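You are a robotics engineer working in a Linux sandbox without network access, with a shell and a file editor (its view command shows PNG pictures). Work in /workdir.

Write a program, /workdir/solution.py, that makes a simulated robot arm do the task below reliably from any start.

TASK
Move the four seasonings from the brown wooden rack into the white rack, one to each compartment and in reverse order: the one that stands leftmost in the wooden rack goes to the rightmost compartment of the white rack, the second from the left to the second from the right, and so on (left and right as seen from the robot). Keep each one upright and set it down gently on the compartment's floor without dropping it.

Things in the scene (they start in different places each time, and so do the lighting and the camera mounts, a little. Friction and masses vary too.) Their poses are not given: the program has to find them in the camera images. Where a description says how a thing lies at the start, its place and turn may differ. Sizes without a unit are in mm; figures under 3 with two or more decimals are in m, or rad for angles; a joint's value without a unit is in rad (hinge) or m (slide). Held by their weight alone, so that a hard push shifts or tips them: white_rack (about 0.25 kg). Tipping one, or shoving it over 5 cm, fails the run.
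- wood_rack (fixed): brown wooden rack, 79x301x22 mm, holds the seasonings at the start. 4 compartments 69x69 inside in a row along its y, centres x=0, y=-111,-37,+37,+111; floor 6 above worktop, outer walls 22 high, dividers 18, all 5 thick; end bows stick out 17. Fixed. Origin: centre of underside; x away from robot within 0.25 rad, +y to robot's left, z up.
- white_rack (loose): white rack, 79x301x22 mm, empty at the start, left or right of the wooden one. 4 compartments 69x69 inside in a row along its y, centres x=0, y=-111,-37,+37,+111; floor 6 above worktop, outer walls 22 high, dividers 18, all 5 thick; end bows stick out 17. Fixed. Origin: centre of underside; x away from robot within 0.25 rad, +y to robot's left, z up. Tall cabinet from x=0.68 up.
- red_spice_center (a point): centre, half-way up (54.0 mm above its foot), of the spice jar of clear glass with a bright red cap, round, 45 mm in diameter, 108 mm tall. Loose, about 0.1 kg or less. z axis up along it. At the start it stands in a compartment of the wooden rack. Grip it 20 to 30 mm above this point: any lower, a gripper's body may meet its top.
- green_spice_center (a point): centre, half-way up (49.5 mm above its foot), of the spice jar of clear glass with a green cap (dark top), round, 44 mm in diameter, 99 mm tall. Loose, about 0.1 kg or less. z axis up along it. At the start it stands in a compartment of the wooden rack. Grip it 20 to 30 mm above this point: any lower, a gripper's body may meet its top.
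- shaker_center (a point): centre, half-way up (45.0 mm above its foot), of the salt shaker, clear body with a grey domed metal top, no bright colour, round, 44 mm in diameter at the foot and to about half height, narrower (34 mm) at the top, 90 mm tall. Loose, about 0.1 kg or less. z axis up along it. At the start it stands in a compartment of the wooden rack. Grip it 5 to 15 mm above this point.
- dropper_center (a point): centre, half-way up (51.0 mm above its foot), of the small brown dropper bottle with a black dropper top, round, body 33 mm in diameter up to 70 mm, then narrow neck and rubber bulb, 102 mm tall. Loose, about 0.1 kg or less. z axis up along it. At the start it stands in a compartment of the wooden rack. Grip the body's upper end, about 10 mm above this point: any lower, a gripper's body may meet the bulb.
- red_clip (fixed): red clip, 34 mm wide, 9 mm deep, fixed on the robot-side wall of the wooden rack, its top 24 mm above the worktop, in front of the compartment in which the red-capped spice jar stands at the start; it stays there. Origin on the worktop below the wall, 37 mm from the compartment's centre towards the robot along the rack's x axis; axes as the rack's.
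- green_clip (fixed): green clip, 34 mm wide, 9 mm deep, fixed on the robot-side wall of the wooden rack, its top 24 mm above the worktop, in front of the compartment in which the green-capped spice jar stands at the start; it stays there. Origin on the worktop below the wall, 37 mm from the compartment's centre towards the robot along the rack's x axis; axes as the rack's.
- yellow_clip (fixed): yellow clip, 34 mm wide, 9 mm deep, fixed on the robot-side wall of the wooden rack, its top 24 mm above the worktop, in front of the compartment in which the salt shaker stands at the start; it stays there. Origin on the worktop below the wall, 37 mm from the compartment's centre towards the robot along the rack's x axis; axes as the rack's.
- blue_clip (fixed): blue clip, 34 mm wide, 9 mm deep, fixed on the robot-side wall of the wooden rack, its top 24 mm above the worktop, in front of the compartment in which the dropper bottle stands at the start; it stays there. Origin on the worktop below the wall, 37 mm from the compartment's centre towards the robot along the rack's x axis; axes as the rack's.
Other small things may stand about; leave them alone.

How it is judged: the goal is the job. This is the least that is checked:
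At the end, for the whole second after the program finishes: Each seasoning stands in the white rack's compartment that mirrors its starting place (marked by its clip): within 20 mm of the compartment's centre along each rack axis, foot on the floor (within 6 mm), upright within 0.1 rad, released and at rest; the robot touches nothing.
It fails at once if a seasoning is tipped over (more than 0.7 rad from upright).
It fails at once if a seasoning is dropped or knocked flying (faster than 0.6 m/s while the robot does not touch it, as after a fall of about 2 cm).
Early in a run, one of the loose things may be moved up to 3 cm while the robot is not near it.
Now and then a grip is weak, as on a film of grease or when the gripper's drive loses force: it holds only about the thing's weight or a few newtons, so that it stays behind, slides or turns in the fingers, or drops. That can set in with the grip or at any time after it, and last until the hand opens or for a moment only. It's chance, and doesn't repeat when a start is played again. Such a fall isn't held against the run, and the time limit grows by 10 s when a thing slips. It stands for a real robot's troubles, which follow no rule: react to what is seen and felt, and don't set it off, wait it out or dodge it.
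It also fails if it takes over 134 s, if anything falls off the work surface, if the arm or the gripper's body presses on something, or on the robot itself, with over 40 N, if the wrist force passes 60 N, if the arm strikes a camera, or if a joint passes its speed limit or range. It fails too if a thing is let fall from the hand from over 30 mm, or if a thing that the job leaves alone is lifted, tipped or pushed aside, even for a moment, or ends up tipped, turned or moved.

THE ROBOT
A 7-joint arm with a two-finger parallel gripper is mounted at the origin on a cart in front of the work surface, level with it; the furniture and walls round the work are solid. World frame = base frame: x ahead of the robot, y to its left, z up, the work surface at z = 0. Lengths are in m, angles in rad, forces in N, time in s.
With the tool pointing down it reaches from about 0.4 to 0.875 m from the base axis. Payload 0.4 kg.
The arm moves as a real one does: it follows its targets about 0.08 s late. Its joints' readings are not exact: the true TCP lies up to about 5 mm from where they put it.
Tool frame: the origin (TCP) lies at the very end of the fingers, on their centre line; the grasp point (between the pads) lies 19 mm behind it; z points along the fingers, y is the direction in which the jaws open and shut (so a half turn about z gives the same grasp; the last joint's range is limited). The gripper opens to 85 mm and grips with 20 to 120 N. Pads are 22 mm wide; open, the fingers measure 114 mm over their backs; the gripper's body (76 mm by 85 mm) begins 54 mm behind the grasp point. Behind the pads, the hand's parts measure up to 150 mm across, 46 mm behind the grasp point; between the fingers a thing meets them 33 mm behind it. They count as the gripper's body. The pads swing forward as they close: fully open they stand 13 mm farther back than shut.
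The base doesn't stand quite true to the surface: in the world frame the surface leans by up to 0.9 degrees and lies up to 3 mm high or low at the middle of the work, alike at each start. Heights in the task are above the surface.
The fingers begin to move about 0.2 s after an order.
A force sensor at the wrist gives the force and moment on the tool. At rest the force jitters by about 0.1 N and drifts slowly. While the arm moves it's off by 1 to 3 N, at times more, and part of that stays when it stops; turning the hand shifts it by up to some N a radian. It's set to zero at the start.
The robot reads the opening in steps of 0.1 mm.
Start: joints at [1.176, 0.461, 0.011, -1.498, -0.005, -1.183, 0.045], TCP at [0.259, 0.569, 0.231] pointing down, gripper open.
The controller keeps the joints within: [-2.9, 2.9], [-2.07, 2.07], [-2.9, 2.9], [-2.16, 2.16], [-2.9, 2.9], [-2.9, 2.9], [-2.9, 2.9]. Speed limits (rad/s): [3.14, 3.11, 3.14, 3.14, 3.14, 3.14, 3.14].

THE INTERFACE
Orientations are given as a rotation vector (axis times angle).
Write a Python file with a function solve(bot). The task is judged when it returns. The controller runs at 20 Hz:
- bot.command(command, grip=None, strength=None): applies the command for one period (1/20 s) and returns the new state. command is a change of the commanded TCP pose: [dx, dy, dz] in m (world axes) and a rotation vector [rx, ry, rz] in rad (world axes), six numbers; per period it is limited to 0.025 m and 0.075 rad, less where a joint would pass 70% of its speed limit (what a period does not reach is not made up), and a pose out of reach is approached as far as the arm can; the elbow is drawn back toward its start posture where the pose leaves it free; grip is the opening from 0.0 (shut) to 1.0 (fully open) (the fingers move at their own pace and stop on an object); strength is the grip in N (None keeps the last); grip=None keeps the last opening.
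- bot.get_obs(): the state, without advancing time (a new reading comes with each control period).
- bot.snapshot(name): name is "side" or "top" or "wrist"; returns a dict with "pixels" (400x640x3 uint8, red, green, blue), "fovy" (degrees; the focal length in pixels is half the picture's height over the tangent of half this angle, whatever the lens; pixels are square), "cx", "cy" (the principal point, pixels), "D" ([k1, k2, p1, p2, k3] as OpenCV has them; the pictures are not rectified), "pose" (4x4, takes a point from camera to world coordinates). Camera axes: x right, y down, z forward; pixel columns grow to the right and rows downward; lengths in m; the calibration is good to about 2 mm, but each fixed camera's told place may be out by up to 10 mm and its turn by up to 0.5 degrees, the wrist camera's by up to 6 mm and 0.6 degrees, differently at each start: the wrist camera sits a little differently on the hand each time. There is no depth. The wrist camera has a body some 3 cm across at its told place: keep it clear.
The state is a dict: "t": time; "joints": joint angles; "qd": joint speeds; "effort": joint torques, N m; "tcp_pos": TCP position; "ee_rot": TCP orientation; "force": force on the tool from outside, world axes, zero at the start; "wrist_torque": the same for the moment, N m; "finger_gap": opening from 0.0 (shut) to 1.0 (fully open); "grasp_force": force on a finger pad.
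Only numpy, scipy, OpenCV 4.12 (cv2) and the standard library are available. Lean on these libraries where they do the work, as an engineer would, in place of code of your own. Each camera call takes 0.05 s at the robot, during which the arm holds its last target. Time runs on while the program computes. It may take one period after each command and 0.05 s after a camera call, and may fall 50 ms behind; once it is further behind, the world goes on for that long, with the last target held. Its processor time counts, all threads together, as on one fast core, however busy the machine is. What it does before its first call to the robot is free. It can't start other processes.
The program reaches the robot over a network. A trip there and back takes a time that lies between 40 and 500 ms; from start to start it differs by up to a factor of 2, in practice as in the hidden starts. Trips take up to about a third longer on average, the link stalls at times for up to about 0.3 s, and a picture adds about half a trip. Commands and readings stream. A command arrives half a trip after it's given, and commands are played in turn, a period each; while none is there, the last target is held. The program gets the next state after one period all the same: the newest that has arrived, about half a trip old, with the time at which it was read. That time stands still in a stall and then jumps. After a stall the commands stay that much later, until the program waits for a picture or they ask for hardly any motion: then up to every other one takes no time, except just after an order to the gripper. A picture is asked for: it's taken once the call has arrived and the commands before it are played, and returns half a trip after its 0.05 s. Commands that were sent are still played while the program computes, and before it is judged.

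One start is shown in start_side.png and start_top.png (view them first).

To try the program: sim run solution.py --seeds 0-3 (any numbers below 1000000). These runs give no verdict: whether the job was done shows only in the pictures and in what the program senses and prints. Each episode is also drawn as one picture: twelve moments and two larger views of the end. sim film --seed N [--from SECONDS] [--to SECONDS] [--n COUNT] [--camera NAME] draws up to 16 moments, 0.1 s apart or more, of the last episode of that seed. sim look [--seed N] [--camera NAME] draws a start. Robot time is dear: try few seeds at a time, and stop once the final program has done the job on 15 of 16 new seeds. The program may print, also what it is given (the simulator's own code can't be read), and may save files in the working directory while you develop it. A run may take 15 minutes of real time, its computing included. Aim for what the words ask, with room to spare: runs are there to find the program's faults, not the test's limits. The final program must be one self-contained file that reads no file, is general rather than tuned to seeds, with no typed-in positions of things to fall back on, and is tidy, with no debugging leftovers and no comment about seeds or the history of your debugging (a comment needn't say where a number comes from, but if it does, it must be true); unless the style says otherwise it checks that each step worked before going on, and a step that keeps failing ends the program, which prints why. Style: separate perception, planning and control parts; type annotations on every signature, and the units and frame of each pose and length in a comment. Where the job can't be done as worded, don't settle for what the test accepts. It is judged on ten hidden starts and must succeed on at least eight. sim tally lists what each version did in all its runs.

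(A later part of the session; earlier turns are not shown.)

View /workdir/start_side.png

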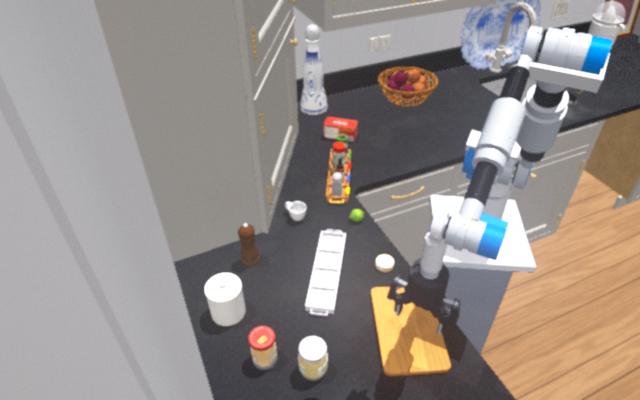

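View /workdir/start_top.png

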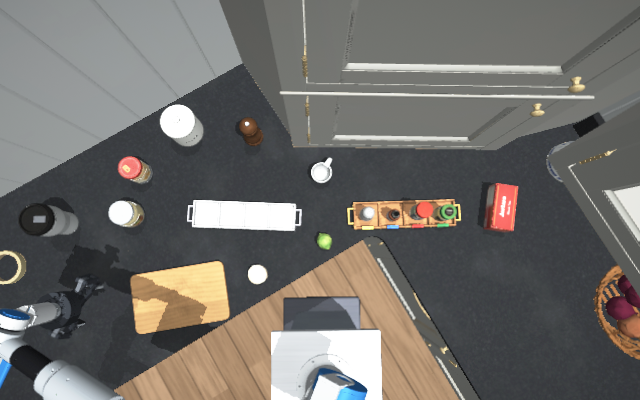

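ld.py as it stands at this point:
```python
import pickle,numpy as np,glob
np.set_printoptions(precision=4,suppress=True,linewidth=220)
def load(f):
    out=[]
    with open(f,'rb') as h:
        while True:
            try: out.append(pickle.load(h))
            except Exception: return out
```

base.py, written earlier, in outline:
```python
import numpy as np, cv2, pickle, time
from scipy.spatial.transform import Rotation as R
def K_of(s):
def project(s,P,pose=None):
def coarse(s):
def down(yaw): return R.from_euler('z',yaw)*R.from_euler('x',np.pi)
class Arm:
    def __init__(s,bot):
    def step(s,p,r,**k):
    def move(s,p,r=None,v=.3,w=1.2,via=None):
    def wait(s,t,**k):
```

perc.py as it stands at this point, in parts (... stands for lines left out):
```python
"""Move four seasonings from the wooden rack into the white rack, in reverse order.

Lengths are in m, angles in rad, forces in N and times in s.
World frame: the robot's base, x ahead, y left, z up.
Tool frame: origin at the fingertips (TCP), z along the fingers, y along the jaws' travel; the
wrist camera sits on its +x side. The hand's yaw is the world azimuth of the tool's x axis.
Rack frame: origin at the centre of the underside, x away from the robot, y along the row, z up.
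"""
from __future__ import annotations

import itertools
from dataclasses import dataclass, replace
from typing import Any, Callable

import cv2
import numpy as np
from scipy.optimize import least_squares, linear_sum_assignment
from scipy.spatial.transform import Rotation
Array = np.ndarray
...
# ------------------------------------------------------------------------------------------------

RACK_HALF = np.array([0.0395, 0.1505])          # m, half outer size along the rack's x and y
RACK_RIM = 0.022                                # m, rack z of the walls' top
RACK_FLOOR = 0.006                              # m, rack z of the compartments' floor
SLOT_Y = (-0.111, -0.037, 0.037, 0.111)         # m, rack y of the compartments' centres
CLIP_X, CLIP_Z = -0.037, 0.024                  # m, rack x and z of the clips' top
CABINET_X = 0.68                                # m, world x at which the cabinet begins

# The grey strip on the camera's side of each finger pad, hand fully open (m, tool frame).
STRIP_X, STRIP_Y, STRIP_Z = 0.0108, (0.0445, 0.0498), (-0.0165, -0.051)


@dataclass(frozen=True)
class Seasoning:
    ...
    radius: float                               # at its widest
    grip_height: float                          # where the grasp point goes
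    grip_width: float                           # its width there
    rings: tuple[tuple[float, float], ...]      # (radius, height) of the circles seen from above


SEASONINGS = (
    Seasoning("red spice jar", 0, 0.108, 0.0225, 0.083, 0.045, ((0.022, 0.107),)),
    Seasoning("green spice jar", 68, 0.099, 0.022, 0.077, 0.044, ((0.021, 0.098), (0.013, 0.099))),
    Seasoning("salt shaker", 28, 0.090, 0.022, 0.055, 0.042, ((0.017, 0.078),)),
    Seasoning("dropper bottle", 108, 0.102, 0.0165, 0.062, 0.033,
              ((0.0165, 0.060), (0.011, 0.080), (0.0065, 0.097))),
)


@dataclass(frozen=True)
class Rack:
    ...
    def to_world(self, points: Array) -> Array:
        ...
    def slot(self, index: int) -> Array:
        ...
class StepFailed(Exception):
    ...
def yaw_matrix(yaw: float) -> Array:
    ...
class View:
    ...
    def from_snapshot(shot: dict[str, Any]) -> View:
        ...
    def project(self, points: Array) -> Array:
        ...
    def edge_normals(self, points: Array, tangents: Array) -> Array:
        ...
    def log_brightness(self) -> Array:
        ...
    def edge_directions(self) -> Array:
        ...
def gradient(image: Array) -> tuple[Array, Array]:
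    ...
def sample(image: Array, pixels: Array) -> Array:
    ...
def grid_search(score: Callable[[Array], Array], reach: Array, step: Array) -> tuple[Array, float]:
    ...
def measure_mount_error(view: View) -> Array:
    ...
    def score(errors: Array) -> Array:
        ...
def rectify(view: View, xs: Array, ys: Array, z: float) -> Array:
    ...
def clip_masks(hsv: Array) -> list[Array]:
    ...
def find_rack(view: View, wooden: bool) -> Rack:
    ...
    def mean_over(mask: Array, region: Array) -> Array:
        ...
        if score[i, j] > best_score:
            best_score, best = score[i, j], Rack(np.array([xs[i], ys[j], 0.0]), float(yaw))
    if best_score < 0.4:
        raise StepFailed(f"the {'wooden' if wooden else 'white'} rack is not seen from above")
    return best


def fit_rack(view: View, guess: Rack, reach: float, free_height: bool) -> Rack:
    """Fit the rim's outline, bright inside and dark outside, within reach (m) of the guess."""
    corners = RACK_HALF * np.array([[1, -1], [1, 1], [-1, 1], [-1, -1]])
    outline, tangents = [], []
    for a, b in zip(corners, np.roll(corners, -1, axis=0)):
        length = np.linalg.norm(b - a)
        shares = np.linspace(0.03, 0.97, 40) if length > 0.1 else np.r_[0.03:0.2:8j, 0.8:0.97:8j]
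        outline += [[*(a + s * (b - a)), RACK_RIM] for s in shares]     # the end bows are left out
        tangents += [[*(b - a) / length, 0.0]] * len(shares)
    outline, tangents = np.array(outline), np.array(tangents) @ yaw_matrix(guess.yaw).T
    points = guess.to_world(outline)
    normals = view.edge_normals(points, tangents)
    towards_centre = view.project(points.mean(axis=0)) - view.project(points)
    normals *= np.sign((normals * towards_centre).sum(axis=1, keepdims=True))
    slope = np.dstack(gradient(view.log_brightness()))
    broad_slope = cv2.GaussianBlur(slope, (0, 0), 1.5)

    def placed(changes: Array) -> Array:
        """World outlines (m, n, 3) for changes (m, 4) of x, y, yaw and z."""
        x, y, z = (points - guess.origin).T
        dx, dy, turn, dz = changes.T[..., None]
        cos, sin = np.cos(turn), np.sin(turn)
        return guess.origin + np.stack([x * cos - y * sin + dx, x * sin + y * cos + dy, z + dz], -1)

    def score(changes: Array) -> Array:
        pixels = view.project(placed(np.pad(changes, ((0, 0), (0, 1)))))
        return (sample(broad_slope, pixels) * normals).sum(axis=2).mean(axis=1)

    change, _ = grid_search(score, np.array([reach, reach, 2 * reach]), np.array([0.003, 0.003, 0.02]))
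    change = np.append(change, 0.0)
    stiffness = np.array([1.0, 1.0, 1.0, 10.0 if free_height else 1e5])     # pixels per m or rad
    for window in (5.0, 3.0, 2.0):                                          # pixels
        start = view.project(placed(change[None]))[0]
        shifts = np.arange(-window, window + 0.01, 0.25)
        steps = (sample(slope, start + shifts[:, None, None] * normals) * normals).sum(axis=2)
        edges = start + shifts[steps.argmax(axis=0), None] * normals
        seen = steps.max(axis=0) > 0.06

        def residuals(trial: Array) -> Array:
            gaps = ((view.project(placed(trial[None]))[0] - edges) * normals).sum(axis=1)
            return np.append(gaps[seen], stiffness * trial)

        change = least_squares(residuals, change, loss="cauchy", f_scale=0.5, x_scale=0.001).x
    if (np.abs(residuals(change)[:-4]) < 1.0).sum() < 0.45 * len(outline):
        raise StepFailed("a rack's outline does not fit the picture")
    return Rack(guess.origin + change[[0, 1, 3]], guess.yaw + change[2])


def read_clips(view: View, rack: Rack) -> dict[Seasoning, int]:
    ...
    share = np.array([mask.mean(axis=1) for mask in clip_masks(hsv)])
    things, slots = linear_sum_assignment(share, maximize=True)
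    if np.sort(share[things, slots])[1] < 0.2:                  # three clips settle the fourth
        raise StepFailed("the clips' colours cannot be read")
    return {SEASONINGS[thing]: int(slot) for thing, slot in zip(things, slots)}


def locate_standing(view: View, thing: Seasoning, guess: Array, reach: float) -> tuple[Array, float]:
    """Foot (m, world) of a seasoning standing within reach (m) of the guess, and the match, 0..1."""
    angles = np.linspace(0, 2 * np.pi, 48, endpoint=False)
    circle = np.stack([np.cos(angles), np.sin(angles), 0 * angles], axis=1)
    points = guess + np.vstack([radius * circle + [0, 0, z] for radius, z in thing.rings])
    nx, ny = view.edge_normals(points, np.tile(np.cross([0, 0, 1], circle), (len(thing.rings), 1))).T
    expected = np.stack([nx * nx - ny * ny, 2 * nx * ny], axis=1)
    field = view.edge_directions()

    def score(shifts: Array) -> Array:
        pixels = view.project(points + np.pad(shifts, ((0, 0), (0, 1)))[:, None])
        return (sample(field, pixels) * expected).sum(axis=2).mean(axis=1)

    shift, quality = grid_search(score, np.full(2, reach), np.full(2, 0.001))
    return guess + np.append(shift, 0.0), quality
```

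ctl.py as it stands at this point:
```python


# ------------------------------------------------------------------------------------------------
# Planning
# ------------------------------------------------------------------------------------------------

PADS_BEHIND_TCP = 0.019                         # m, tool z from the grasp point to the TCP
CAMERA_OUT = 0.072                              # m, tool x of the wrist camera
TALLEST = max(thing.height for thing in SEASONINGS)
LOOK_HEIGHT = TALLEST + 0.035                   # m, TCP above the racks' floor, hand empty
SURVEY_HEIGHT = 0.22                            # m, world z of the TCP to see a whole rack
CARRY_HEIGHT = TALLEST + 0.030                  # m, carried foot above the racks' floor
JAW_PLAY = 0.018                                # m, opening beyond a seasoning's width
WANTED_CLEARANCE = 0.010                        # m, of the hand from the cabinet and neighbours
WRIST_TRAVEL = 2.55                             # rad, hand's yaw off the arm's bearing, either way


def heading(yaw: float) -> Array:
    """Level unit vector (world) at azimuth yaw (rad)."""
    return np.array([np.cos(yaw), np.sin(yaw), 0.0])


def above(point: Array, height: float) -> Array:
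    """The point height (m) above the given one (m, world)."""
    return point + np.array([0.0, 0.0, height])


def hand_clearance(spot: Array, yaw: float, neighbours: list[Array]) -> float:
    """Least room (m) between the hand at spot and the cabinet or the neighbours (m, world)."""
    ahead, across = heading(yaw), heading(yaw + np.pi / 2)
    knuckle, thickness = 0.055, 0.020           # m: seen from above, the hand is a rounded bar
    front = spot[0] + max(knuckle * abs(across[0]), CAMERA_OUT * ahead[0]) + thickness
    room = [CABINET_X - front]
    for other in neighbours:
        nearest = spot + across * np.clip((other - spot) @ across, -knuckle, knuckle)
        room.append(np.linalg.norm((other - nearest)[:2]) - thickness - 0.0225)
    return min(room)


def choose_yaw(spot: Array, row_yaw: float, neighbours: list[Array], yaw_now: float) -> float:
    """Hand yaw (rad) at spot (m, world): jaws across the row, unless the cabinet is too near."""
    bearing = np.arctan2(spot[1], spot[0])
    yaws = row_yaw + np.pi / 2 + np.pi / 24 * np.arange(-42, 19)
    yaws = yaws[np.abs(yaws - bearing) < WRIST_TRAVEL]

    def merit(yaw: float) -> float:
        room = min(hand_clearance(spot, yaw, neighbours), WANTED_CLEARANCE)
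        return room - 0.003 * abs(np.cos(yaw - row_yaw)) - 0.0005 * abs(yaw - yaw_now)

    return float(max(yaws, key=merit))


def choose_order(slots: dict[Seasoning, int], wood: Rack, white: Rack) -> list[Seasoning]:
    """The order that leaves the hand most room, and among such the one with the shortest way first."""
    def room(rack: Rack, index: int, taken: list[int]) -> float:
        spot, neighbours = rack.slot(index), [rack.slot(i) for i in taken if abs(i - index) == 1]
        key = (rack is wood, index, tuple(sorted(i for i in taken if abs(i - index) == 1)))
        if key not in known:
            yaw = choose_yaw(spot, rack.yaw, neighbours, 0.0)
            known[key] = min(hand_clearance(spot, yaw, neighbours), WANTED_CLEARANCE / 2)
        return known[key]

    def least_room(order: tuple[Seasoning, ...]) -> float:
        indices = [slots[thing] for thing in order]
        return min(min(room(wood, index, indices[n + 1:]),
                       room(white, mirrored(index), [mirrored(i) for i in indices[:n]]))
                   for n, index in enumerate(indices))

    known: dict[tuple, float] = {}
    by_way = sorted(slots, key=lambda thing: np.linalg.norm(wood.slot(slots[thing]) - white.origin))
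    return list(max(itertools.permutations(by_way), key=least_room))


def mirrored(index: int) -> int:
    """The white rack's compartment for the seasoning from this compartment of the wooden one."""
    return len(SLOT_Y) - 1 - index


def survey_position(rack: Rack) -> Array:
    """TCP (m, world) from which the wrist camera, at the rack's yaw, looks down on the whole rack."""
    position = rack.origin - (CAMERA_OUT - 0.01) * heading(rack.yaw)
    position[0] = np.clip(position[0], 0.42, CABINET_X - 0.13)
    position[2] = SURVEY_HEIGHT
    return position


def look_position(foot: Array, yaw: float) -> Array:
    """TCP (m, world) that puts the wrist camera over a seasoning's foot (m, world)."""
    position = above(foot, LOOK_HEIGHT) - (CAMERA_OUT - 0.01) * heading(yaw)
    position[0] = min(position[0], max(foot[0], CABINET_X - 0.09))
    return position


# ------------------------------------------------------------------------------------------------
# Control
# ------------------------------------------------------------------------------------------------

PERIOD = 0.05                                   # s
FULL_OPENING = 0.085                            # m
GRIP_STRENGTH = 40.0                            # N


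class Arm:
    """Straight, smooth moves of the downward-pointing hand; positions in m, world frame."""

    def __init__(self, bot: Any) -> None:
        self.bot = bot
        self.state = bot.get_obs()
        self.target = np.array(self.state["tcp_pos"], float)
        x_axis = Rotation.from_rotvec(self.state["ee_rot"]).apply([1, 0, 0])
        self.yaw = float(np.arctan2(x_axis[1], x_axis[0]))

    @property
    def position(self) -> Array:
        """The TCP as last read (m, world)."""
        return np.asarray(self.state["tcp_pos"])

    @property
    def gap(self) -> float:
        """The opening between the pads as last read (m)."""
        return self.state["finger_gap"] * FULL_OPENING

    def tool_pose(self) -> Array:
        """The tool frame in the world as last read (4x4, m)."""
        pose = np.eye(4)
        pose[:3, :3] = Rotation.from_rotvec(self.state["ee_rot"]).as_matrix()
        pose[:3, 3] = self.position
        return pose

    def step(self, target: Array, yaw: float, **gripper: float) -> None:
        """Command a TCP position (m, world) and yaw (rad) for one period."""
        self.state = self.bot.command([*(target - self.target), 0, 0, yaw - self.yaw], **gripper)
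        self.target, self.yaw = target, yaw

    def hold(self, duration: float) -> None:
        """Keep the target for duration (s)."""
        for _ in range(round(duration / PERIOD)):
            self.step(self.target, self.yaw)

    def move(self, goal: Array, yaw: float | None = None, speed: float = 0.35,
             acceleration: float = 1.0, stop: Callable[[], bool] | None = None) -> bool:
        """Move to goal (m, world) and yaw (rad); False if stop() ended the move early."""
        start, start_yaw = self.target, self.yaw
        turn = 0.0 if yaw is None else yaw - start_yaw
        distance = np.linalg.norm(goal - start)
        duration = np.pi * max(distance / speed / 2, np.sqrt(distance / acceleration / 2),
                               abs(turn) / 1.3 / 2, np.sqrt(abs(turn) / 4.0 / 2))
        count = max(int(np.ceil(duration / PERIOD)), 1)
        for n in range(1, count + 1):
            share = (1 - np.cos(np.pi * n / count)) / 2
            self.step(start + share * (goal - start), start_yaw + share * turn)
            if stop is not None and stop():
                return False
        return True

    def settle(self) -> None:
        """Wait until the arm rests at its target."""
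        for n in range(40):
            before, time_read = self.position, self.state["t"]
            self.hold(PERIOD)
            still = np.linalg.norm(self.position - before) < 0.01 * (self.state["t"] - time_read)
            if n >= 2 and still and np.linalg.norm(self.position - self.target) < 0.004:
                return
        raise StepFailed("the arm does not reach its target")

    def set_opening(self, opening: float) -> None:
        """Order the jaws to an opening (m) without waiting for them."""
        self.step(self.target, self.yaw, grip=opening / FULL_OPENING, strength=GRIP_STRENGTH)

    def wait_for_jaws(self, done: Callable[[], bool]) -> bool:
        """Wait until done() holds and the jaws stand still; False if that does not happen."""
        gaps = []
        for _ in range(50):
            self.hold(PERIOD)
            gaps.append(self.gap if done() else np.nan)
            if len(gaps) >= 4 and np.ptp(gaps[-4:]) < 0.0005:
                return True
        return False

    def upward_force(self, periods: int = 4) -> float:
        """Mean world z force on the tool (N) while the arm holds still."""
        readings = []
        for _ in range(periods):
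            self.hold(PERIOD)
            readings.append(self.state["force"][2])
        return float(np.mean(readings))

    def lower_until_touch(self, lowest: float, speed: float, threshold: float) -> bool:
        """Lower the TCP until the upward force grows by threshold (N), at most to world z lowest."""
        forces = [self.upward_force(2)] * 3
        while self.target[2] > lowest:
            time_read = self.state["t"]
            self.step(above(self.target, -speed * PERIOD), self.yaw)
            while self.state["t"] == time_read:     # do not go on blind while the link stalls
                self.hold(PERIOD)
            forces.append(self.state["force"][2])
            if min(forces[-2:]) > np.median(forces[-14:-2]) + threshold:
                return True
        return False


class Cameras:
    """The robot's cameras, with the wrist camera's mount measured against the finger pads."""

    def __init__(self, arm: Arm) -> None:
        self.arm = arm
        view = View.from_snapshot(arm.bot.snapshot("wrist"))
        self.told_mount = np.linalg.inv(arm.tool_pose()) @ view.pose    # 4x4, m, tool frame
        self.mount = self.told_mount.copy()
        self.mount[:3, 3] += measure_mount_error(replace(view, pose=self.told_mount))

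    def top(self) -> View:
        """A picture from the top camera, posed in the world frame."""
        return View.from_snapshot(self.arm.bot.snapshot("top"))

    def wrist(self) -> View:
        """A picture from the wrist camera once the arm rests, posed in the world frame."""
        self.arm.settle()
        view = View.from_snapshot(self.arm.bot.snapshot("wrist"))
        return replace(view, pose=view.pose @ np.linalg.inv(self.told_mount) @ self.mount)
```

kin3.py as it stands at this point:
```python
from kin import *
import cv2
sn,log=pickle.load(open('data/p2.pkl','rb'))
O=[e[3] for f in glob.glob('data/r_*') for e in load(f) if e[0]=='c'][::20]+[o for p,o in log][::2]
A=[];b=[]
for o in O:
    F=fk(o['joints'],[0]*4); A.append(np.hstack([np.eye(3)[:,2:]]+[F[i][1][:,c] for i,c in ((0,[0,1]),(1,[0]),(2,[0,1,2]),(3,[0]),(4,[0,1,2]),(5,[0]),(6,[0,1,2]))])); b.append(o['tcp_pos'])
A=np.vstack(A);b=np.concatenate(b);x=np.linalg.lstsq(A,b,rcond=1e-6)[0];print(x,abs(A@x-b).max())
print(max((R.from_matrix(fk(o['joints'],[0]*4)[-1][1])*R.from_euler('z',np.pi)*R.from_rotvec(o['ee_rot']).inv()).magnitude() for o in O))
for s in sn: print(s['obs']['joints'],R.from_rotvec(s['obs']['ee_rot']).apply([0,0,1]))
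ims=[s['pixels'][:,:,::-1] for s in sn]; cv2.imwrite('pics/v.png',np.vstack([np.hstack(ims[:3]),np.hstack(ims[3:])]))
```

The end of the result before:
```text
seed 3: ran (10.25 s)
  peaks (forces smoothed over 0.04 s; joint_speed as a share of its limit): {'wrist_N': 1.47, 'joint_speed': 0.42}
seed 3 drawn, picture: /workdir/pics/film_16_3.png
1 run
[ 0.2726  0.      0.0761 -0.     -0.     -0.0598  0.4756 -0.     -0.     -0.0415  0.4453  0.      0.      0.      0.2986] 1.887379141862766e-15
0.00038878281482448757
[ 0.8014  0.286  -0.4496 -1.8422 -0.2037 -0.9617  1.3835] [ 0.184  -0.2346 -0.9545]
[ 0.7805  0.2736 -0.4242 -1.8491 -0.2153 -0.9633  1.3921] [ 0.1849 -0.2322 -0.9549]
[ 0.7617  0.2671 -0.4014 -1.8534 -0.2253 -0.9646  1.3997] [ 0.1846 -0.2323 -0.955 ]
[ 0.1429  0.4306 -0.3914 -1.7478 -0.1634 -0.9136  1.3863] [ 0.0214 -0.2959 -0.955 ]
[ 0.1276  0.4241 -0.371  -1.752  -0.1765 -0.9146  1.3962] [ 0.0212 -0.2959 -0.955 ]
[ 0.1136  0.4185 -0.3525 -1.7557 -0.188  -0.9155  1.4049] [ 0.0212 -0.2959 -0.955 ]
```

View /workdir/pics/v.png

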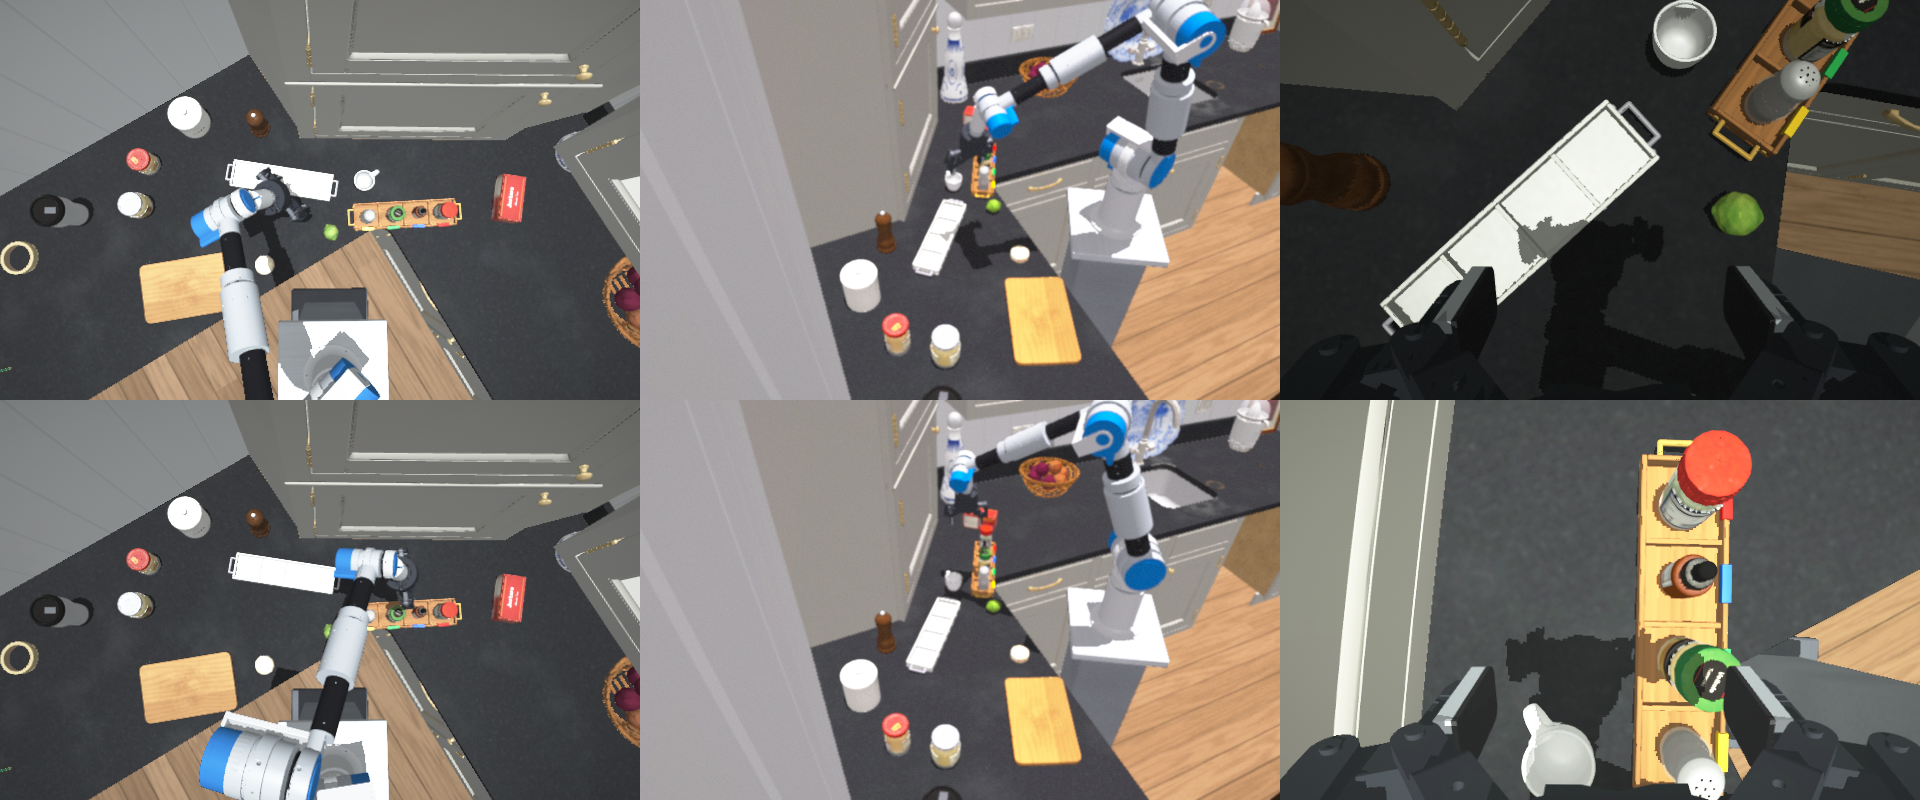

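```bash
cd /workdir; python3 - <<'E'
s=open('perc.py').read()
s=s.replace("import itertools\n","")
s=s.replace("wrist camera sits on its +x side. The hand's yaw is the world azimuth of the tool's x axis.","wrist camera sits on its +x side. The hand's yaw is the world azimuth of the tool's x axis, its\nlean the turn about the jaws' axis that takes the wrist back from straight above the TCP.")
s=s.replace("CABINET_X = 0.68                                # m, world x at which the cabinet begins\n","""CABINET_X = 0.68                                # m, world x at which the tall cabinet begins
WALL_CABINET_Y = -0.44                          # m, world y of the wall cabinet's nearest corner
""")
s=s.replace("0.108, 0.0225, 0.083, 0.045,","0.108, 0.0225, 0.085, 0.044,").replace("0.022, 0.077, 0.044","0.022, 0.077, 0.042").replace("0.022, 0.055, 0.042","0.022, 0.056, 0.038").replace("0.0165, 0.062, 0.033","0.0165, 0.061, 0.031")
s=s.replace("def fit_rack(view: View, guess: Rack, reach: float, free_height: bool) -> Rack:","def fit_rack(view: View, guess: Rack, reach: float, free_height: bool, up_to: float = 1.0) -> Rack:")
s=s.replace('''within reach (m) of the guess."""
    corners''','''within reach (m) of the guess.

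    Only the part of the outline below rack y = up_to (m) has to be in sight.
    """
    corners''')
s=s.replace("    points = guess.to_world(outline)\n    normals = view.edge_normals(points, tangents)\n    towards_centre = view.project(points.mean(axis=0))","    in_sight = outline[:, 1] < up_to\n    points, tangents = guess.to_world(outline[in_sight]), tangents[in_sight]\n    normals = view.edge_normals(points, tangents)\n    towards_centre = view.project(points.mean(axis=0))").replace("0.45 * len(outline)","0.45 * len(points)")
a=s.index("def locate_standing")
s=s[:a]+'''def match_rings(view: View, thing: Seasoning, foot: Array, axes: Array, reach: Array,
                step: Array) -> tuple[Array, float]:
    """Foot (m, world) of an upright seasoning and how well its circles match there (0 to 1).

    The search goes from the given foot along the rows of axes (world), +-reach in steps of step (m).
    """
    angles = np.linspace(0, 2 * np.pi, 48, endpoint=False)
    circle = np.stack([np.cos(angles), np.sin(angles), 0 * angles], axis=1)
    points = foot + np.vstack([radius * circle + [0, 0, z] for radius, z in thing.rings])
    nx, ny = view.edge_normals(points, np.tile(np.cross([0, 0, 1], circle), (len(thing.rings), 1))).T
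    expected = np.stack([nx * nx - ny * ny, 2 * nx * ny], axis=1)
    field = view.edge_directions()

    def score(shifts: Array) -> Array:
        pixels = view.project(points + (shifts @ axes)[:, None])
        return (sample(field, pixels) * expected).sum(axis=2).mean(axis=1)

    shift, quality = grid_search(score, reach, step)
    return foot + shift @ axes, quality


def locate_standing(view: View, thing: Seasoning, guess: Array, reach: float) -> tuple[Array, float]:
    """Foot (m, world) of a seasoning standing within reach (m) of the guess, and the match."""
    return match_rings(view, thing, guess, np.eye(3)[:2], np.full(2, reach), np.full(2, 0.001))
'''
open('perc.py','w').write(s)

s=open('ctl.py').read()
a=s.index("PADS_BEHIND_TCP"); b=s.index("# ------------------------------------------------------------------------------------------------\n# Control")
s=s[:a]+'''# The hand leans about its jaws' axis: a round jar stays upright in it, the wrist keeps away from
# both cabinets, and the wrist camera looks straight down.
LEAN = 0.3                                      # rad
USUAL_SKEW = 0.55                               # rad, of the jaws' axis from the rack's x axis
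WANTED_ROOM = 0.012                             # m, around the hand and the wrist
JAW_PLAY = 0.018                                # m, opening beyond a seasoning's width
TALLEST = max(thing.height for thing in SEASONINGS)
LOOK_HEIGHT = TALLEST + 0.050                   # m, grasp point above the floor, hand empty
CARRY_HEIGHT = TALLEST + 0.030                  # m, carried foot above the floor
SURVEY_HEIGHT = 0.28                            # m, world z of the grasp point to see a whole rack

GRASP_POINT = np.array([0.0, 0.0, -0.019])      # m, tool frame
WRIST_POINT = np.array([0.0, 0.0, -0.299])      # m, tool frame, centre of the wrist
WRIST_RADIUS, WRIST_OVERHANG = 0.045, 0.13      # m, its housing, which sticks out to the arm's left
WRIST_NEAREST = 0.44                            # m, from the base axis, with the elbow fully bent
HAND_SPHERES = np.array(                        # x, y, z, radius (m, tool frame), jaws round a jar
    [[0, side * y, z, radius] for side in (-1, 1) for y, z, radius in (
        (0.037, -0.010, 0.013), (0.037, -0.035, 0.013), (0.040, -0.075, 0.020),
        (0.052, -0.066, 0.016), (0.056, -0.105, 0.016))]
    + [[0, 0, -0.110, 0.045], [0.072, 0, -0.142, 0.022]])


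def heading(yaw: float) -> Array:
    """Level unit vector (world) at azimuth yaw (rad)."""
    return np.array([np.cos(yaw), np.sin(yaw), 0.0])


def above(point: Array, height: float) -> Array:
    """The point height (m) above the given one (m, world)."""
    return point + np.array([0.0, 0.0, height])


def hand_rotation(yaw: float, lean: float) -> Rotation:
    """The tool frame's orientation in the world for a yaw and a lean (rad)."""
    return Rotation.from_euler("ZXY", [yaw, np.pi, lean])


def mirrored(index: int) -> int:
    """The white rack's compartment for the seasoning from this compartment of the wooden one."""
    return len(SLOT_Y) - 1 - index


def work_order(slots: dict[Seasoning, int]) -> list[Seasoning]:
    """Leftmost first: in both racks the hand then leans, to the left, over an empty compartment."""
    return sorted(slots, key=slots.get, reverse=True)


def room_at(grasp: Array, yaw: float, others: dict[Seasoning, Array]) -> float:
    """Least room (m) left with the grasp point at grasp; others holds feet (all m, world)."""
    rotation = hand_rotation(yaw, LEAN)
    centres, radii = grasp + rotation.apply(HAND_SPHERES[:, :3] - GRASP_POINT), HAND_SPHERES[:, 3]
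    wrist = grasp + rotation.apply(WRIST_POINT - GRASP_POINT)
    swing = 0.15 - np.arctan2(wrist[1], wrist[0])       # rad, allows for the elbow's drift
    rooms = [CABINET_X - (centres[:, 0] + radii).max(),
             CABINET_X - (wrist[0] + WRIST_RADIUS + WRIST_OVERHANG * max(np.sin(swing), 0.0)),
             wrist[1] - WRIST_RADIUS - WALL_CABINET_Y,
             np.hypot(wrist[0], wrist[1]) - WRIST_NEAREST]
    for thing, foot in others.items():
        beside = np.linalg.norm((centres - foot)[:, :2], axis=1) - thing.radius - 0.005
        over = centres[:, 2] - foot[2] - thing.height
        rooms.append((np.hypot(beside.clip(0), over.clip(0)) - radii).min())
    return min(rooms)


def choose_yaw(grasp: Array, rack: Rack, others: dict[Seasoning, Array]) -> float:
    """Hand yaw (rad) for the grasp point (m, world): the usual one, or the nearest with room."""
    def merit(skew: float) -> float:
        room = room_at(grasp, rack.yaw - np.pi / 2 + skew, others)
        return min(room, WANTED_ROOM) - 0.004 * abs(skew - USUAL_SKEW)

    return float(rack.yaw - np.pi / 2 + max(np.arange(-0.6, 1.31, 0.05), key=merit))


def survey_point(rack: Rack) -> Array:
    """Grasp point (m, world) from which the wrist camera, at the rack's yaw, sees the whole rack."""
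    point = rack.origin - 0.05 * heading(rack.yaw)
    return np.array([max(point[0], 0.43), point[1], SURVEY_HEIGHT])


'''+s[b:]
a=s.index("class Arm:"); b=s.index("    def wait_for_jaws")
s=s[:a]+'''class Arm:
    """Straight, smooth moves of the grasp point; positions in m, world frame."""

    def __init__(self, bot: Any) -> None:
        self.bot = bot
        self.state = bot.get_obs()
        self.commanded = self.tool_pose()
        self.target = self.position
        self.yaw = float(np.arctan2(self.commanded[1, 0], self.commanded[0, 0]))
        self.lean = 0.0

    def tool_pose(self) -> Array:
        """The tool frame in the world as last read (4x4, m)."""
        pose = np.eye(4)
        pose[:3, :3] = Rotation.from_rotvec(self.state["ee_rot"]).as_matrix()
        pose[:3, 3] = self.state["tcp_pos"]
        return pose

    @property
    def position(self) -> Array:
        """The grasp point as last read (m, world)."""
        return self.tool_pose()[:3] @ np.append(GRASP_POINT, 1.0)

    @property
    def gap(self) -> float:
        """The opening between the pads as last read (m)."""
        return self.state["finger_gap"] * FULL_OPENING

    def step(self, target: Array, yaw: float, lean: float, **gripper: float) -> None:
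        """Command the grasp point (m, world), the yaw and the lean (rad) for one period."""
        pose = np.eye(4)
        pose[:3, :3] = hand_rotation(yaw, lean).as_matrix()
        pose[:3, 3] = target - pose[:3, :3] @ GRASP_POINT
        turn = Rotation.from_matrix(pose[:3, :3] @ self.commanded[:3, :3].T).as_rotvec()
        self.state = self.bot.command([*(pose - self.commanded)[:3, 3], *turn], **gripper)
        self.commanded, self.target, self.yaw, self.lean = pose, target, yaw, lean

    def hold(self, duration: float) -> None:
        """Keep the target for duration (s)."""
        for _ in range(round(duration / PERIOD)):
            self.step(self.target, self.yaw, self.lean)

    def move(self, goal: Array, yaw: float | None = None, lean: float | None = None,
             speed: float = 0.35, acceleration: float = 1.0,
             stop: Callable[[], bool] | None = None) -> bool:
        """Move to goal (m, world), yaw and lean (rad); False if stop() ended the move early."""
        start = np.array([*self.target, self.yaw, self.lean])
        way = np.array([*goal, self.yaw if yaw is None else yaw, self.lean if lean is None else lean]) - start
        distance, turn = np.linalg.norm(way[:3]), abs(way[3]) + 2 * abs(way[4])
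        duration = np.pi * max(distance / speed / 2, np.sqrt(distance / acceleration / 2),
                               turn / 1.2 / 2, np.sqrt(turn / 4.0 / 2))
        count = max(int(np.ceil(duration / PERIOD)), 1)
        for n in range(1, count + 1):
            now = start + way * (1 - np.cos(np.pi * n / count)) / 2
            self.step(now[:3], now[3], now[4])
            if stop is not None and stop():
                return False
        return True

    def settle(self) -> None:
        """Wait until the hand rests at its target."""
        for n in range(40):
            before, time_read = self.position, self.state["t"]
            self.hold(PERIOD)
            still = np.linalg.norm(self.position - before) < 0.01 * (self.state["t"] - time_read)
            if n >= 2 and still and np.linalg.norm(self.position - self.target) < 0.004:
                return
        raise StepFailed("the arm does not reach its target")

    def set_opening(self, opening: float) -> None:
        """Order the jaws to an opening (m) without waiting for them."""
        self.step(self.target, self.yaw, self.lean, grip=opening / FULL_OPENING, strength=GRIP_STRENGTH)

'''+s[b:]
s=s.replace("self.step(above(self.target, -speed * PERIOD), self.yaw)","self.step(above(self.target, -speed * PERIOD), self.yaw, self.lean)").replace("Lower the TCP until","Lower the hand until")
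open('ctl.py','w').write(s)
E
cat perc.py ctl.py > lib.py; python3 - <<'E'
from lib import *
from ld import *
from base import project
red=SEASONINGS[0]
for cx,cy,yw in [(.606,-.283,-.25),(.606,-.283,0),(.60,-.3,.25),(.55,-.33,.1),(.46,-.2,.25),(.46,-.2,-.1),(.45,.16,-.2),(.44,.33,-.2),(.6,.15,.25),(.53,.2,0)]:
    r=Rack(np.array([cx,cy,0]),yw); out=[]
    for i in range(4):
        g=above(r.slot(i),.056); o={red:r.slot(i-1)} if i else {}
        y=choose_yaw(g,r,o); out+=['%.2f/%4.1f'%(y+np.pi/2-yw,room_at(g,y,o)*1e3)]
    print(cx,cy,yw,out)
sn,_=pickle.load(open('data/p2.pkl','rb'))
for a,b in (((131,205),(305,336)),((141,160),(256,325)),((185,114),(219,275)),((256,117),(244,216))):
    print(least_squares(lambda p:np.r_[project(sn[0],p)-a,project(sn[1],p)-b],[.5,0,.3]).x)
E
```

```text
0.606 -0.283 -0.25 ['0.75/14.1', '0.80/11.0', '0.85/ 9.3', '1.00/ 2.0']
0.606 -0.283 0 ['1.00/12.2', '0.75/12.7', '0.55/15.4', '0.55/20.0']
0.6 -0.3 0.25 ['1.15/-1.8', '0.60/12.0', '0.55/20.0', '0.55/20.0']
0.55 -0.33 0.1 ['0.55/20.4', '0.55/20.0', '0.55/20.0', '0.55/20.0']
0.46 -0.2 0.25 ['0.55/55.7', '0.40/12.2', '-0.20/14.1', '-0.50/13.2']
0.46 -0.2 -0.1 ['0.55/35.6', '0.50/13.5', '0.30/14.7', '0.30/14.7']
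0.45 0.16 -0.2 ['0.15/12.3', '0.55/20.0', '0.55/20.0', '0.55/20.0']
0.44 0.33 -0.2 ['0.55/51.1', '0.55/20.0', '0.55/20.0', '0.55/20.0']
0.6 0.15 0.25 ['0.50/ 8.0', '0.55/20.0', '0.55/20.0', '0.55/20.0']
0.53 0.2 0 ['0.55/72.2', '0.55/20.0', '0.55/20.0', '0.55/20.0']
[0.4941 0.5534 0.0934]
[0.622  0.5319 0.0856]
[0.7494 0.4027 0.1053]
[0.7282 0.1965 0.1327]
```

```bash
cd /workdir; cat > job.py <<'E'


class Slipped(Exception):
    pass


class Job:
    def __init__(self, bot: Any) -> None:
        self.arm = Arm(bot)
        self.cameras = Cameras(self.arm)
        top = self.cameras.top()
        self.wood, self.white = find_rack(top, wooden=True), find_rack(top, wooden=False)
        self.slots = read_clips(top, self.wood)

    def survey(self, rack):
        self.arm.move(survey_point(rack), rack.yaw, LEAN)
        return fit_rack(self.cameras.wrist(), rack, 0.048, True)

    def held(self, t, ref=np.zeros(3)):
        v=self.cameras.wrist(); a=self.arm
        axes=np.array([heading(a.yaw),heading(a.yaw+np.pi/2),[0,0,1]])
        nom=above(a.position,-t.grip_height)
        p,q=match_rings(v,t,above(nom,-.018),axes,np.array([.008,.002,.024]),np.array([.001,.001,.002]))
        d=axes@(p-nom); print('   held',round(a.state['t'],1),(d-ref)*1e3,round(q,2),round(a.gap,4),round(a.state['grasp_force'],1)); return d,v

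    def run(self):
        arm=self.arm
        if self.white.origin[1]>self.wood.origin[1]:
            self.white=self.survey(self.white); self.wood=self.survey(self.wood)
        else:
            self.wood=self.survey(self.wood); self.white=self.survey(self.white)
        print(self.wood,self.white)
        feet={t:self.wood.slot(i) for t,i in self.slots.items()}
        for n,t in enumerate(work_order(self.slots)):
            others={k:p for k,p in feet.items() if k!=t}
            gh=t.grip_height
            yaw=choose_yaw(above(feet[t],gh),self.wood,others)
            op=2*t.radius+JAW_PLAY
            arm.set_opening(op)
            arm.move(above(feet[t],LOOK_HEIGHT),yaw)
            foot,q=locate_standing(self.cameras.wrist(),t,feet[t],.022)
            print(t.name,arm.state['t'],yaw-self.wood.yaw+np.pi/2,foot-feet[t],q)
            arm.move(above(foot,LOOK_HEIGHT)); arm.move(above(foot,gh),speed=.12); arm.settle()
            arm.set_opening(0); ok=arm.wait_for_jaws(lambda:arm.state['grasp_force']>5); print(' grip',ok,arm.gap,arm.state['grasp_force'],arm.state['force'])
            ref,_=self.held(t); zg=arm.position[2]-foot[2]
            arm.move(above(foot,gh+.01),speed=.05); self.held(t,ref)
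            arm.move(above(foot,gh+CARRY_HEIGHT),speed=.2); self.held(t,ref)
            goal=self.white.slot(mirrored(self.slots[t]))
            yaw=choose_yaw(above(goal,gh),self.white,others)
            if n==0:
                c=self.white.to_world([-.01,0,RACK_FLOOR])
                arm.move(above(c,gh+CARRY_HEIGHT),choose_yaw(above(c,gh),self.white,others),speed=.3,acceleration=.6); d,v=self.held(t,ref)
                w=fit_rack(v,self.white,.036,False,-.03); print(' moved',w.origin-self.white.origin,w.yaw-self.white.yaw); self.white=w
                goal=self.white.slot(mirrored(self.slots[t])); yaw=choose_yaw(above(goal,gh),self.white,others)
            arm.move(above(goal,gh+CARRY_HEIGHT),yaw,speed=.3,acceleration=.6); self.held(t,ref)
            if arm.gap<.02: print('lost'); arm.hold(1); self.cameras.wrist(); self.cameras.top(); return
            arm.move(above(goal,gh+.03),speed=.15); d,_=self.held(t,ref)
            if arm.gap<.02: print('lost'); arm.hold(1); self.cameras.wrist(); self.cameras.top(); return
            hit=arm.lower_until_touch(goal[2]+gh+.004,.02,4) or arm.lower_until_touch(goal[2]+gh-.006,.005,1.5)
            arm.hold(.2)
            print(' touch',hit,arm.position[2]-goal[2]-zg,arm.state['force'])
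            arm.set_opening(op); arm.wait_for_jaws(lambda:arm.gap>op-.004)
            arm.move(above(goal,LOOK_HEIGHT),speed=.2)
            p,q=locate_standing(self.cameras.wrist(),t,goal,.022); print(' placed',p-goal,q); feet[t]=p
        self.survey(self.white)
def solve(bot):
    Job(bot).run()
E
mkdir old; mv data/r_* old; cat perc.py ctl.py job.py rec.py > dev.py; sim run dev.py --seeds 0-3
```

```text
seed 0: ran (74.17 s, 1.11 s of it while the program computed)
  peaks (forces smoothed over 0.04 s; joint_speed as a share of its limit): {'wrist_N': 16.44, 'joint_speed': 0.67}
  printed:
    FILE data/r_1799221902108805.pkl
    Rack(origin=array([0.5348, 0.124 , 0.0023]), yaw=np.float64(-0.23340885471600567)) Rack(origin=array([ 0.5346, -0.2827,  0.0008]), yaw=np.float64(0.12274033634063353))
    dropper bottle 9.625 0.5500000000000009 [ 0.0045 -0.0072  0.    ] 0.7897140023745617
     grip True 0.030459660421545673 40.38078563287854 [-2.2822 -0.2186 14.394 ]
       held 12.2 [-1.25 -0.25 -4.  ] 0.6 0.0305 40.3
       held 12.9 [0.  0.  0.5] 0.6 0.0305 39.6
       held 14.2 [ 0.   -0.25  0.  ] 0.55 0.0305 39.6
       held 17.4 [ 1.25 -0.    3.  ] 0.54 0.0305 39.6
     moved [ 0.0023 -0.0007  0.    ] 6.0905600235347523e-05
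       held 18.8 [-0.   0.5  0. ] 0.57 0.0305 39.6
       held 20.2 [-0.   -0.25 -0.5 ] 0.61 0.0305 39.6
     touch True 0.0001653239728937675 [-0.7677 -1.1309  5.8056]
     placed [0.0008 0.0015 0.    ] 0.7573453639082953
    green spice jar 27.9917 0.5500000000000009 [ 0.0012 -0.0057  0.    ] 0.7371132280745619
     grip True 0.04282447306791569 16.25926743261516 [ 0.2044  0.6243 12.4162]
       held 30.4 [0.5 0.  1. ] 0.72 0.0422 41.9
       held 31.3 [-0.25  0.25 -0.5 ] 0.72 0.0422 41.0
       held 32.6 [-0.25 -0.   -0.5 ] 0.69 0.0422 41.0
       held 35.6 [-0.25  0.25 -1.  ] 0.73 0.0422 41.0
       held 37.0 [-0.  -0.  -0.5] 0.74 0.0422 41.0
     touch True 0.0005415400522422592 [-0.1818 -1.7695  5.1938]
     placed [-0.0002  0.001   0.    ] 0.7699364049326943
    salt shaker 43.6333 0.5500000000000009 [ 0.002  -0.0067  0.    ] 0.7238478704286692
     grip True 0.03618969555035129 39.082782827317715 [-2.6608 -0.3942 16.498 ]
       held 46.3 [1.5 0.5 0. ] 0.75 0.0362 39.1
       held 47.1 [-0.25  0.25 -0.5 ] 0.74 0.036 39.5
       held 48.7 [ 0.25  0.   -0.5 ] 0.76 0.036 39.5
       held 51.0 [-0.5   0.75 -1.  ] 0.79 0.036 39.5
       held 52.6 [-0.25 -0.25 -0.5 ] 0.77 0.036 39.5
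     touch True 0.0010397793405768976 [-0.3821 -0.1519  6.6546]
     placed [0.001  0.0008 0.    ] 0.711232326174477
    red spice jar 58.4917 0.5500000000000009 [ 0.006 -0.001  0.   ] 0.7469261996575124
     grip True 0.04372921545667448 40.45829042326659 [ 0.0279 -0.7605  6.1985]
       held 60.7 [-0.5   0.25 -2.  ] 0.78 0.0437 40.6
       held 61.4 [0.25 0.25 0.5 ] 0.76 0.0436 40.8
       held 63.0 [0.5 0.  0. ] 0.75 0.0436 40.8
       held 64.8 [ 0.   0.  -0.5] 0.83 0.0436 40.8
       held 66.4 [-0.   -0.25  0.5 ] 0.82 0.0436 40.8
     touch True 0.0012812511831950119 [-0.4395 -0.8323  7.698 ]
     placed [0.0005 0.     0.    ] 0.7574640889198494
seed 1: ran (73.42 s, 1.11 s of it while the program computed)
  peaks (forces smoothed over 0.04 s; joint_speed as a share of its limit): {'wrist_N': 18.94, 'joint_speed': 0.6}
  printed:
    FILE data/r_1799221902108886.pkl
    Rack(origin=array([ 0.4903, -0.2309,  0.001 ]), yaw=np.float64(0.23038887917439402)) Rack(origin=array([0.522 , 0.2529, 0.0021]), yaw=np.float64(-0.03745538610202746))
    salt shaker 9.0917 -0.0499999999999996 [-0.0012  0.0018  0.    ] 0.81711394086593
     grip True 0.03669233021077283 38.78749329072889 [-2.0409  3.9596 18.7145]
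       held 11.6 [ 1.   -1.25 -1.  ] 0.88 0.0367 38.8
       held 12.4 [-0.25  0.25 -0.5 ] 0.86 0.0365 39.5
       held 13.7 [-0.75  0.5  -0.5 ] 0.88 0.0365 39.5
       held 16.1 [0.25 0.25 0.  ] 0.85 0.0365 39.5
     moved [ 0.0009 -0.0002 -0.    ] -0.0010189120948077487
       held 17.6 [-0.25 -0.    0.  ] 0.83 0.0365 39.5
       held 19.0 [-0.    0.25  0.5 ] 0.79 0.0365 39.5
     touch True 0.0008075266938328829 [-2.6643  1.5177  6.3231]
     placed [ 0.     -0.0005  0.    ] 0.7826033167338932
    dropper bottle 25.3167 0.35000000000000075 [ 0.001 -0.005  0.   ] 0.7471681007221744
     grip True 0.030660714285714288 38.83710262365639 [-2.2421  3.2245 11.9257]
       held 27.8 [ 0.75 -0.5  -2.5 ] 0.66 0.0307 38.8
       held 28.5 [-1.25  0.25 -3.  ] 0.66 0.0306 39.6
       held 29.8 [-1.25 -0.   -3.  ] 0.68 0.0306 39.6
       held 32.3 [-1.5 -0.  -3.5] 0.57 0.0306 39.6
       held 33.7 [-1.25  0.25 -3.5 ] 0.63 0.0306 39.6
     touch True 0.0004958290089405459 [-2.5253  1.228   6.3455]
     placed [ 0.0005 -0.0005  0.    ] 0.728985669981258
    red spice jar 40.5667 0.5500000000000009 [ 0.0018 -0.003   0.    ] 0.6238431863671473
     grip True 0.04372921545667448 40.959932170808315 [-0.6289  1.1972  1.5166]
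       held 42.7 [-0.5 -0.  -1. ] 0.8 0.0437 40.8
       held 43.4 [ 0.   -0.25  0.  ] 0.81 0.0437 40.8
       held 44.7 [-0.25  0.25 -0.5 ] 0.81 0.0437 40.8
       held 47.9 [ 0.5  -0.25  0.  ] 0.83 0.0437 40.8
       held 49.3 [ 0.   -0.25 -0.5 ] 0.83 0.0437 40.8
     touch True 0.0005314336372717887 [-2.4227  0.8306  5.7455]
     placed [-0.0005 -0.001   0.    ] 0.8091833428644075
    green spice jar 56.5833 0.5500000000000009 [ 0.0015 -0.0042  0.    ] 0.7180847512845877
     grip True 0.04222131147540984 41.223973338492215 [-1.2321  0.9747  6.3946]
       held 58.8 [0.5 0.  0.5] 0.75 0.0422 41.2
       held 59.6 [0.25 0.   0.5 ] 0.75 0.0421 40.5
       held 60.9 [0. 0. 0.] 0.75 0.0421 40.5
       held 64.9 [0.75 0.   0.5 ] 0.74 0.0421 40.6
       held 66.3 [ 0.25 -0.    0.5 ] 0.75 0.0421 40.6
     touch True 0.0009154280055418823 [-2.0181  0.8527  5.8286]
     placed [ 0.     -0.0012  0.    ] 0.7646096689485415
seed 2: ran (71.88 s, 1.14 s of it while the program computed)
  peaks (forces smoothed over 0.04 s; joint_speed as a share of its limit): {'wrist_N': 18.19, 'joint_speed': 0.52}
  printed:
    FILE data/r_1799221902232100.pkl
    Rack(origin=array([0.5639, 0.1915, 0.003 ]), yaw=np.float64(-0.20485167198783785)) Rack(origin=array([ 0.6054, -0.2822,  0.0022]), yaw=np.float64(-0.2239629178157965))
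    green spice jar 10.0417 0.5500000000000012 [-0.0038  0.0043  0.    ] 0.7532238094542741
     grip True 0.042020257611241216 41.14249513571849 [-2.351   0.9576 10.0428]
       held 12.3 [ 0.5  -0.25  3.5 ] 0.73 0.0426 10.9
       held 13.0 [ -1.25   0.5  -11.5 ] 0.74 0.0418 42.4
       held 14.3 [ -1.25   0.25 -11.5 ] 0.74 0.0418 42.5
       held 17.7 [ -1.5   0.5 -12. ] 0.74 0.0418 42.5
     moved [-0.0002  0.0009  0.    ] 0.0002908145431386455
       held 19.0 [ -2.    1.5 -12. ] 0.73 0.0418 42.5
       held 20.5 [ -1.25   0.   -12.  ] 0.73 0.0418 42.5
     touch True 0.01046165420271486 [-1.7962  1.5733 13.3454]
     placed [-0.0002 -0.001   0.    ] 0.7291943564039799
    dropper bottle 26.7333 0.5500000000000012 [ 0.0032 -0.0027  0.    ] 0.7818783454891265
     grip True 0.03056018735362998 39.060245216824114 [-0.1068  0.7569  5.4858]
       held 29.1 [-1.  -0.5 -2.5] 0.63 0.0306 39.2
       held 29.9 [-0.    0.25  0.5 ] 0.63 0.0305 39.6
       held 31.2 [ 0.25 -0.    0.  ] 0.62 0.0305 39.6
       held 34.4 [-0.25  1.    0.  ] 0.6 0.0305 39.6
       held 35.9 [-0.    0.25  0.  ] 0.62 0.0305 39.6
     touch True -0.000420545998201155 [-1.6247  1.0878  5.3408]
     placed [-0.0008  0.001   0.    ] 0.790551329677423
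    red spice jar 42.7417 0.5500000000000012 [-0.0005  0.0018  0.    ] 0.6803006001047258
     grip True 0.04362868852459016 41.242978178488556 [-0.7246  0.7154  5.8156]
       held 44.8 [ 0.25 -0.25 -2.  ] 0.82 0.0436 41.2
       held 45.6 [0.   0.25 0.  ] 0.81 0.0436 40.8
       held 46.9 [0.  0.  0.5] 0.83 0.0436 40.8
       held 49.4 [0.  0.  0.5] 0.8 0.0436 40.8
       held 50.9 [0.  0.  0.5] 0.84 0.0436 40.8
     touch True 0.0002968319923856849 [-1.2875  0.7438  4.9941]
     placed [ 0.001 -0.001  0.   ] 0.7764385872487786
    salt shaker 56.9 0.5500000000000012 [-0.0002 -0.0037  0.    ] 0.7722624295743747
     grip True 0.03679285714285714 38.61899874871597 [-2.5635  2.2134 18.0084]
       held 59.4 [ 1.  -1.5 -1.5] 0.78 0.0368 38.6
       held 60.2 [-0.25  0.25 -1.  ] 0.75 0.0366 39.4
       held 61.6 [ 0.   0.  -0.5] 0.78 0.0366 39.4
       held 63.5 [0.25 0.25 0.5 ] 0.79 0.0366 39.4
       held 64.9 [-0.25 -0.25 -0.5 ] 0.75 0.0366 39.4
     touch True 0.001237741022938471 [-1.3965  1.2333  5.2107]
     placed [-0.0005 -0.0012  0.    ] 0.6361106732459461
seed 3: ran (69.17 s, 1.02 s of it while the program computed)
  peaks (forces smoothed over 0.04 s; joint_speed as a share of its limit): {'wrist_N': 20.36, 'joint_speed': 0.62}
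  printed:
    FILE data/r_1799221902109965.pkl
    Rack(origin=array([ 0.4618, -0.2146,  0.0008]), yaw=np.float64(0.04679865804067071)) Rack(origin=array([0.5883, 0.1439, 0.0024]), yaw=np.float64(-0.16583038671592576))
    salt shaker 8.5917 4.440892098500626e-16 [-0.001  -0.0022  0.    ] 0.8278666502872977
     grip True 0.03669233021077283 38.81028790434357 [-2.4189  2.697  19.8539]
       held 11.2 [ 1.    0.25 -1.  ] 0.87 0.0367 38.8
       held 12.0 [-0.    0.25  0.5 ] 0.88 0.0365 39.5
       held 13.3 [-0.5   0.25  0.  ] 0.88 0.0365 39.5
       held 15.2 [0.5  0.25 0.  ] 0.84 0.0365 39.5
     moved [ 0.0011 -0.0006 -0.    ] 0.00177959429315927
       held 16.5 [-0.75  0.5  -0.5 ] 0.83 0.0365 39.5
       held 18.0 [-0.25  0.25 -0.5 ] 0.8 0.0365 39.5
     touch True 0.0003988038299101021 [-2.5608  0.6068  6.5581]
     placed [0.0018 0.0003 0.    ] 0.7366539141103061
    green spice jar 23.7083 0.1500000000000008 [-0.0007 -0.0052  0.    ] 0.7360546549761612
     grip True 0.04212078454332553 41.14553517254535 [-0.692  -0.9669 10.1614]
       held 26.0 [ 0.75 -0.25  0.5 ] 0.71 0.0421 41.1
       held 26.7 [-0.    0.25  0.  ] 0.72 0.0421 40.6
       held 28.0 [-0.25  0.   -1.  ] 0.72 0.0421 40.6
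       held 30.0 [-0.    0.25  0.  ] 0.73 0.0421 40.6
       held 31.4 [-0.25  0.25 -1.  ] 0.7 0.0421 40.6
     touch True 0.0004813896252782446 [-1.105   0.1603  5.4489]
     placed [0.0008 0.     0.    ] 0.7564526492703737
    dropper bottle 37.7 0.5500000000000012 [ 0.0035 -0.004   0.    ] 0.7590027691545171
     grip True 0.030459660421545673 39.52081388211809 [-0.2064 -1.1179  3.9259]
       held 40.2 [ 0.25 -0.5  -5.  ] 0.65 0.0305 39.9
       held 40.9 [0.5  0.25 1.5 ] 0.63 0.0305 39.6
       held 42.2 [-0.   -0.25  0.5 ] 0.63 0.0305 39.6
       held 44.9 [-0. -0.  0.] 0.61 0.0305 39.6
       held 46.3 [-0.25 -0.   -1.  ] 0.66 0.0305 39.6
     touch True 0.000664716045823105 [-1.2994  0.117   5.419 ]
     placed [ 0.0008 -0.0005  0.    ] 0.7766419803906283
    red spice jar 53.3167 0.5500000000000012 [0.     0.0015 0.    ] 0.696536454120063
     grip True 0.04372921545667448 40.859333546832204 [ 0.1146 -0.613   0.5168]
       held 55.4 [ 0.5  0.  -1.5] 0.83 0.0437 40.8
       held 56.1 [-0.25 -0.   -4.5 ] 0.83 0.0442 11.3
       held 57.6 [ 0.  0. -5.] 0.81 0.0435 44.3
       held 61.1 [ 0.5 -0.  -5. ] 0.85 0.0435 44.3
       held 62.5 [-0. -0. -5.] 0.86 0.0435 44.3
     touch True 0.005923001981377185 [-2.8205  0.1564 13.7365]
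     placed [ 0.0005 -0.0017  0.    ] 0.8068647712617755
seed 0 drawn, picture: /workdir/pics/film_20_0.png
seed 1 drawn, picture: /workdir/pics/film_20_1.png
seed 2 drawn, picture: /workdir/pics/film_20_2.png
seed 3 drawn, picture: /workdir/pics/film_20_3.png
4 run
```

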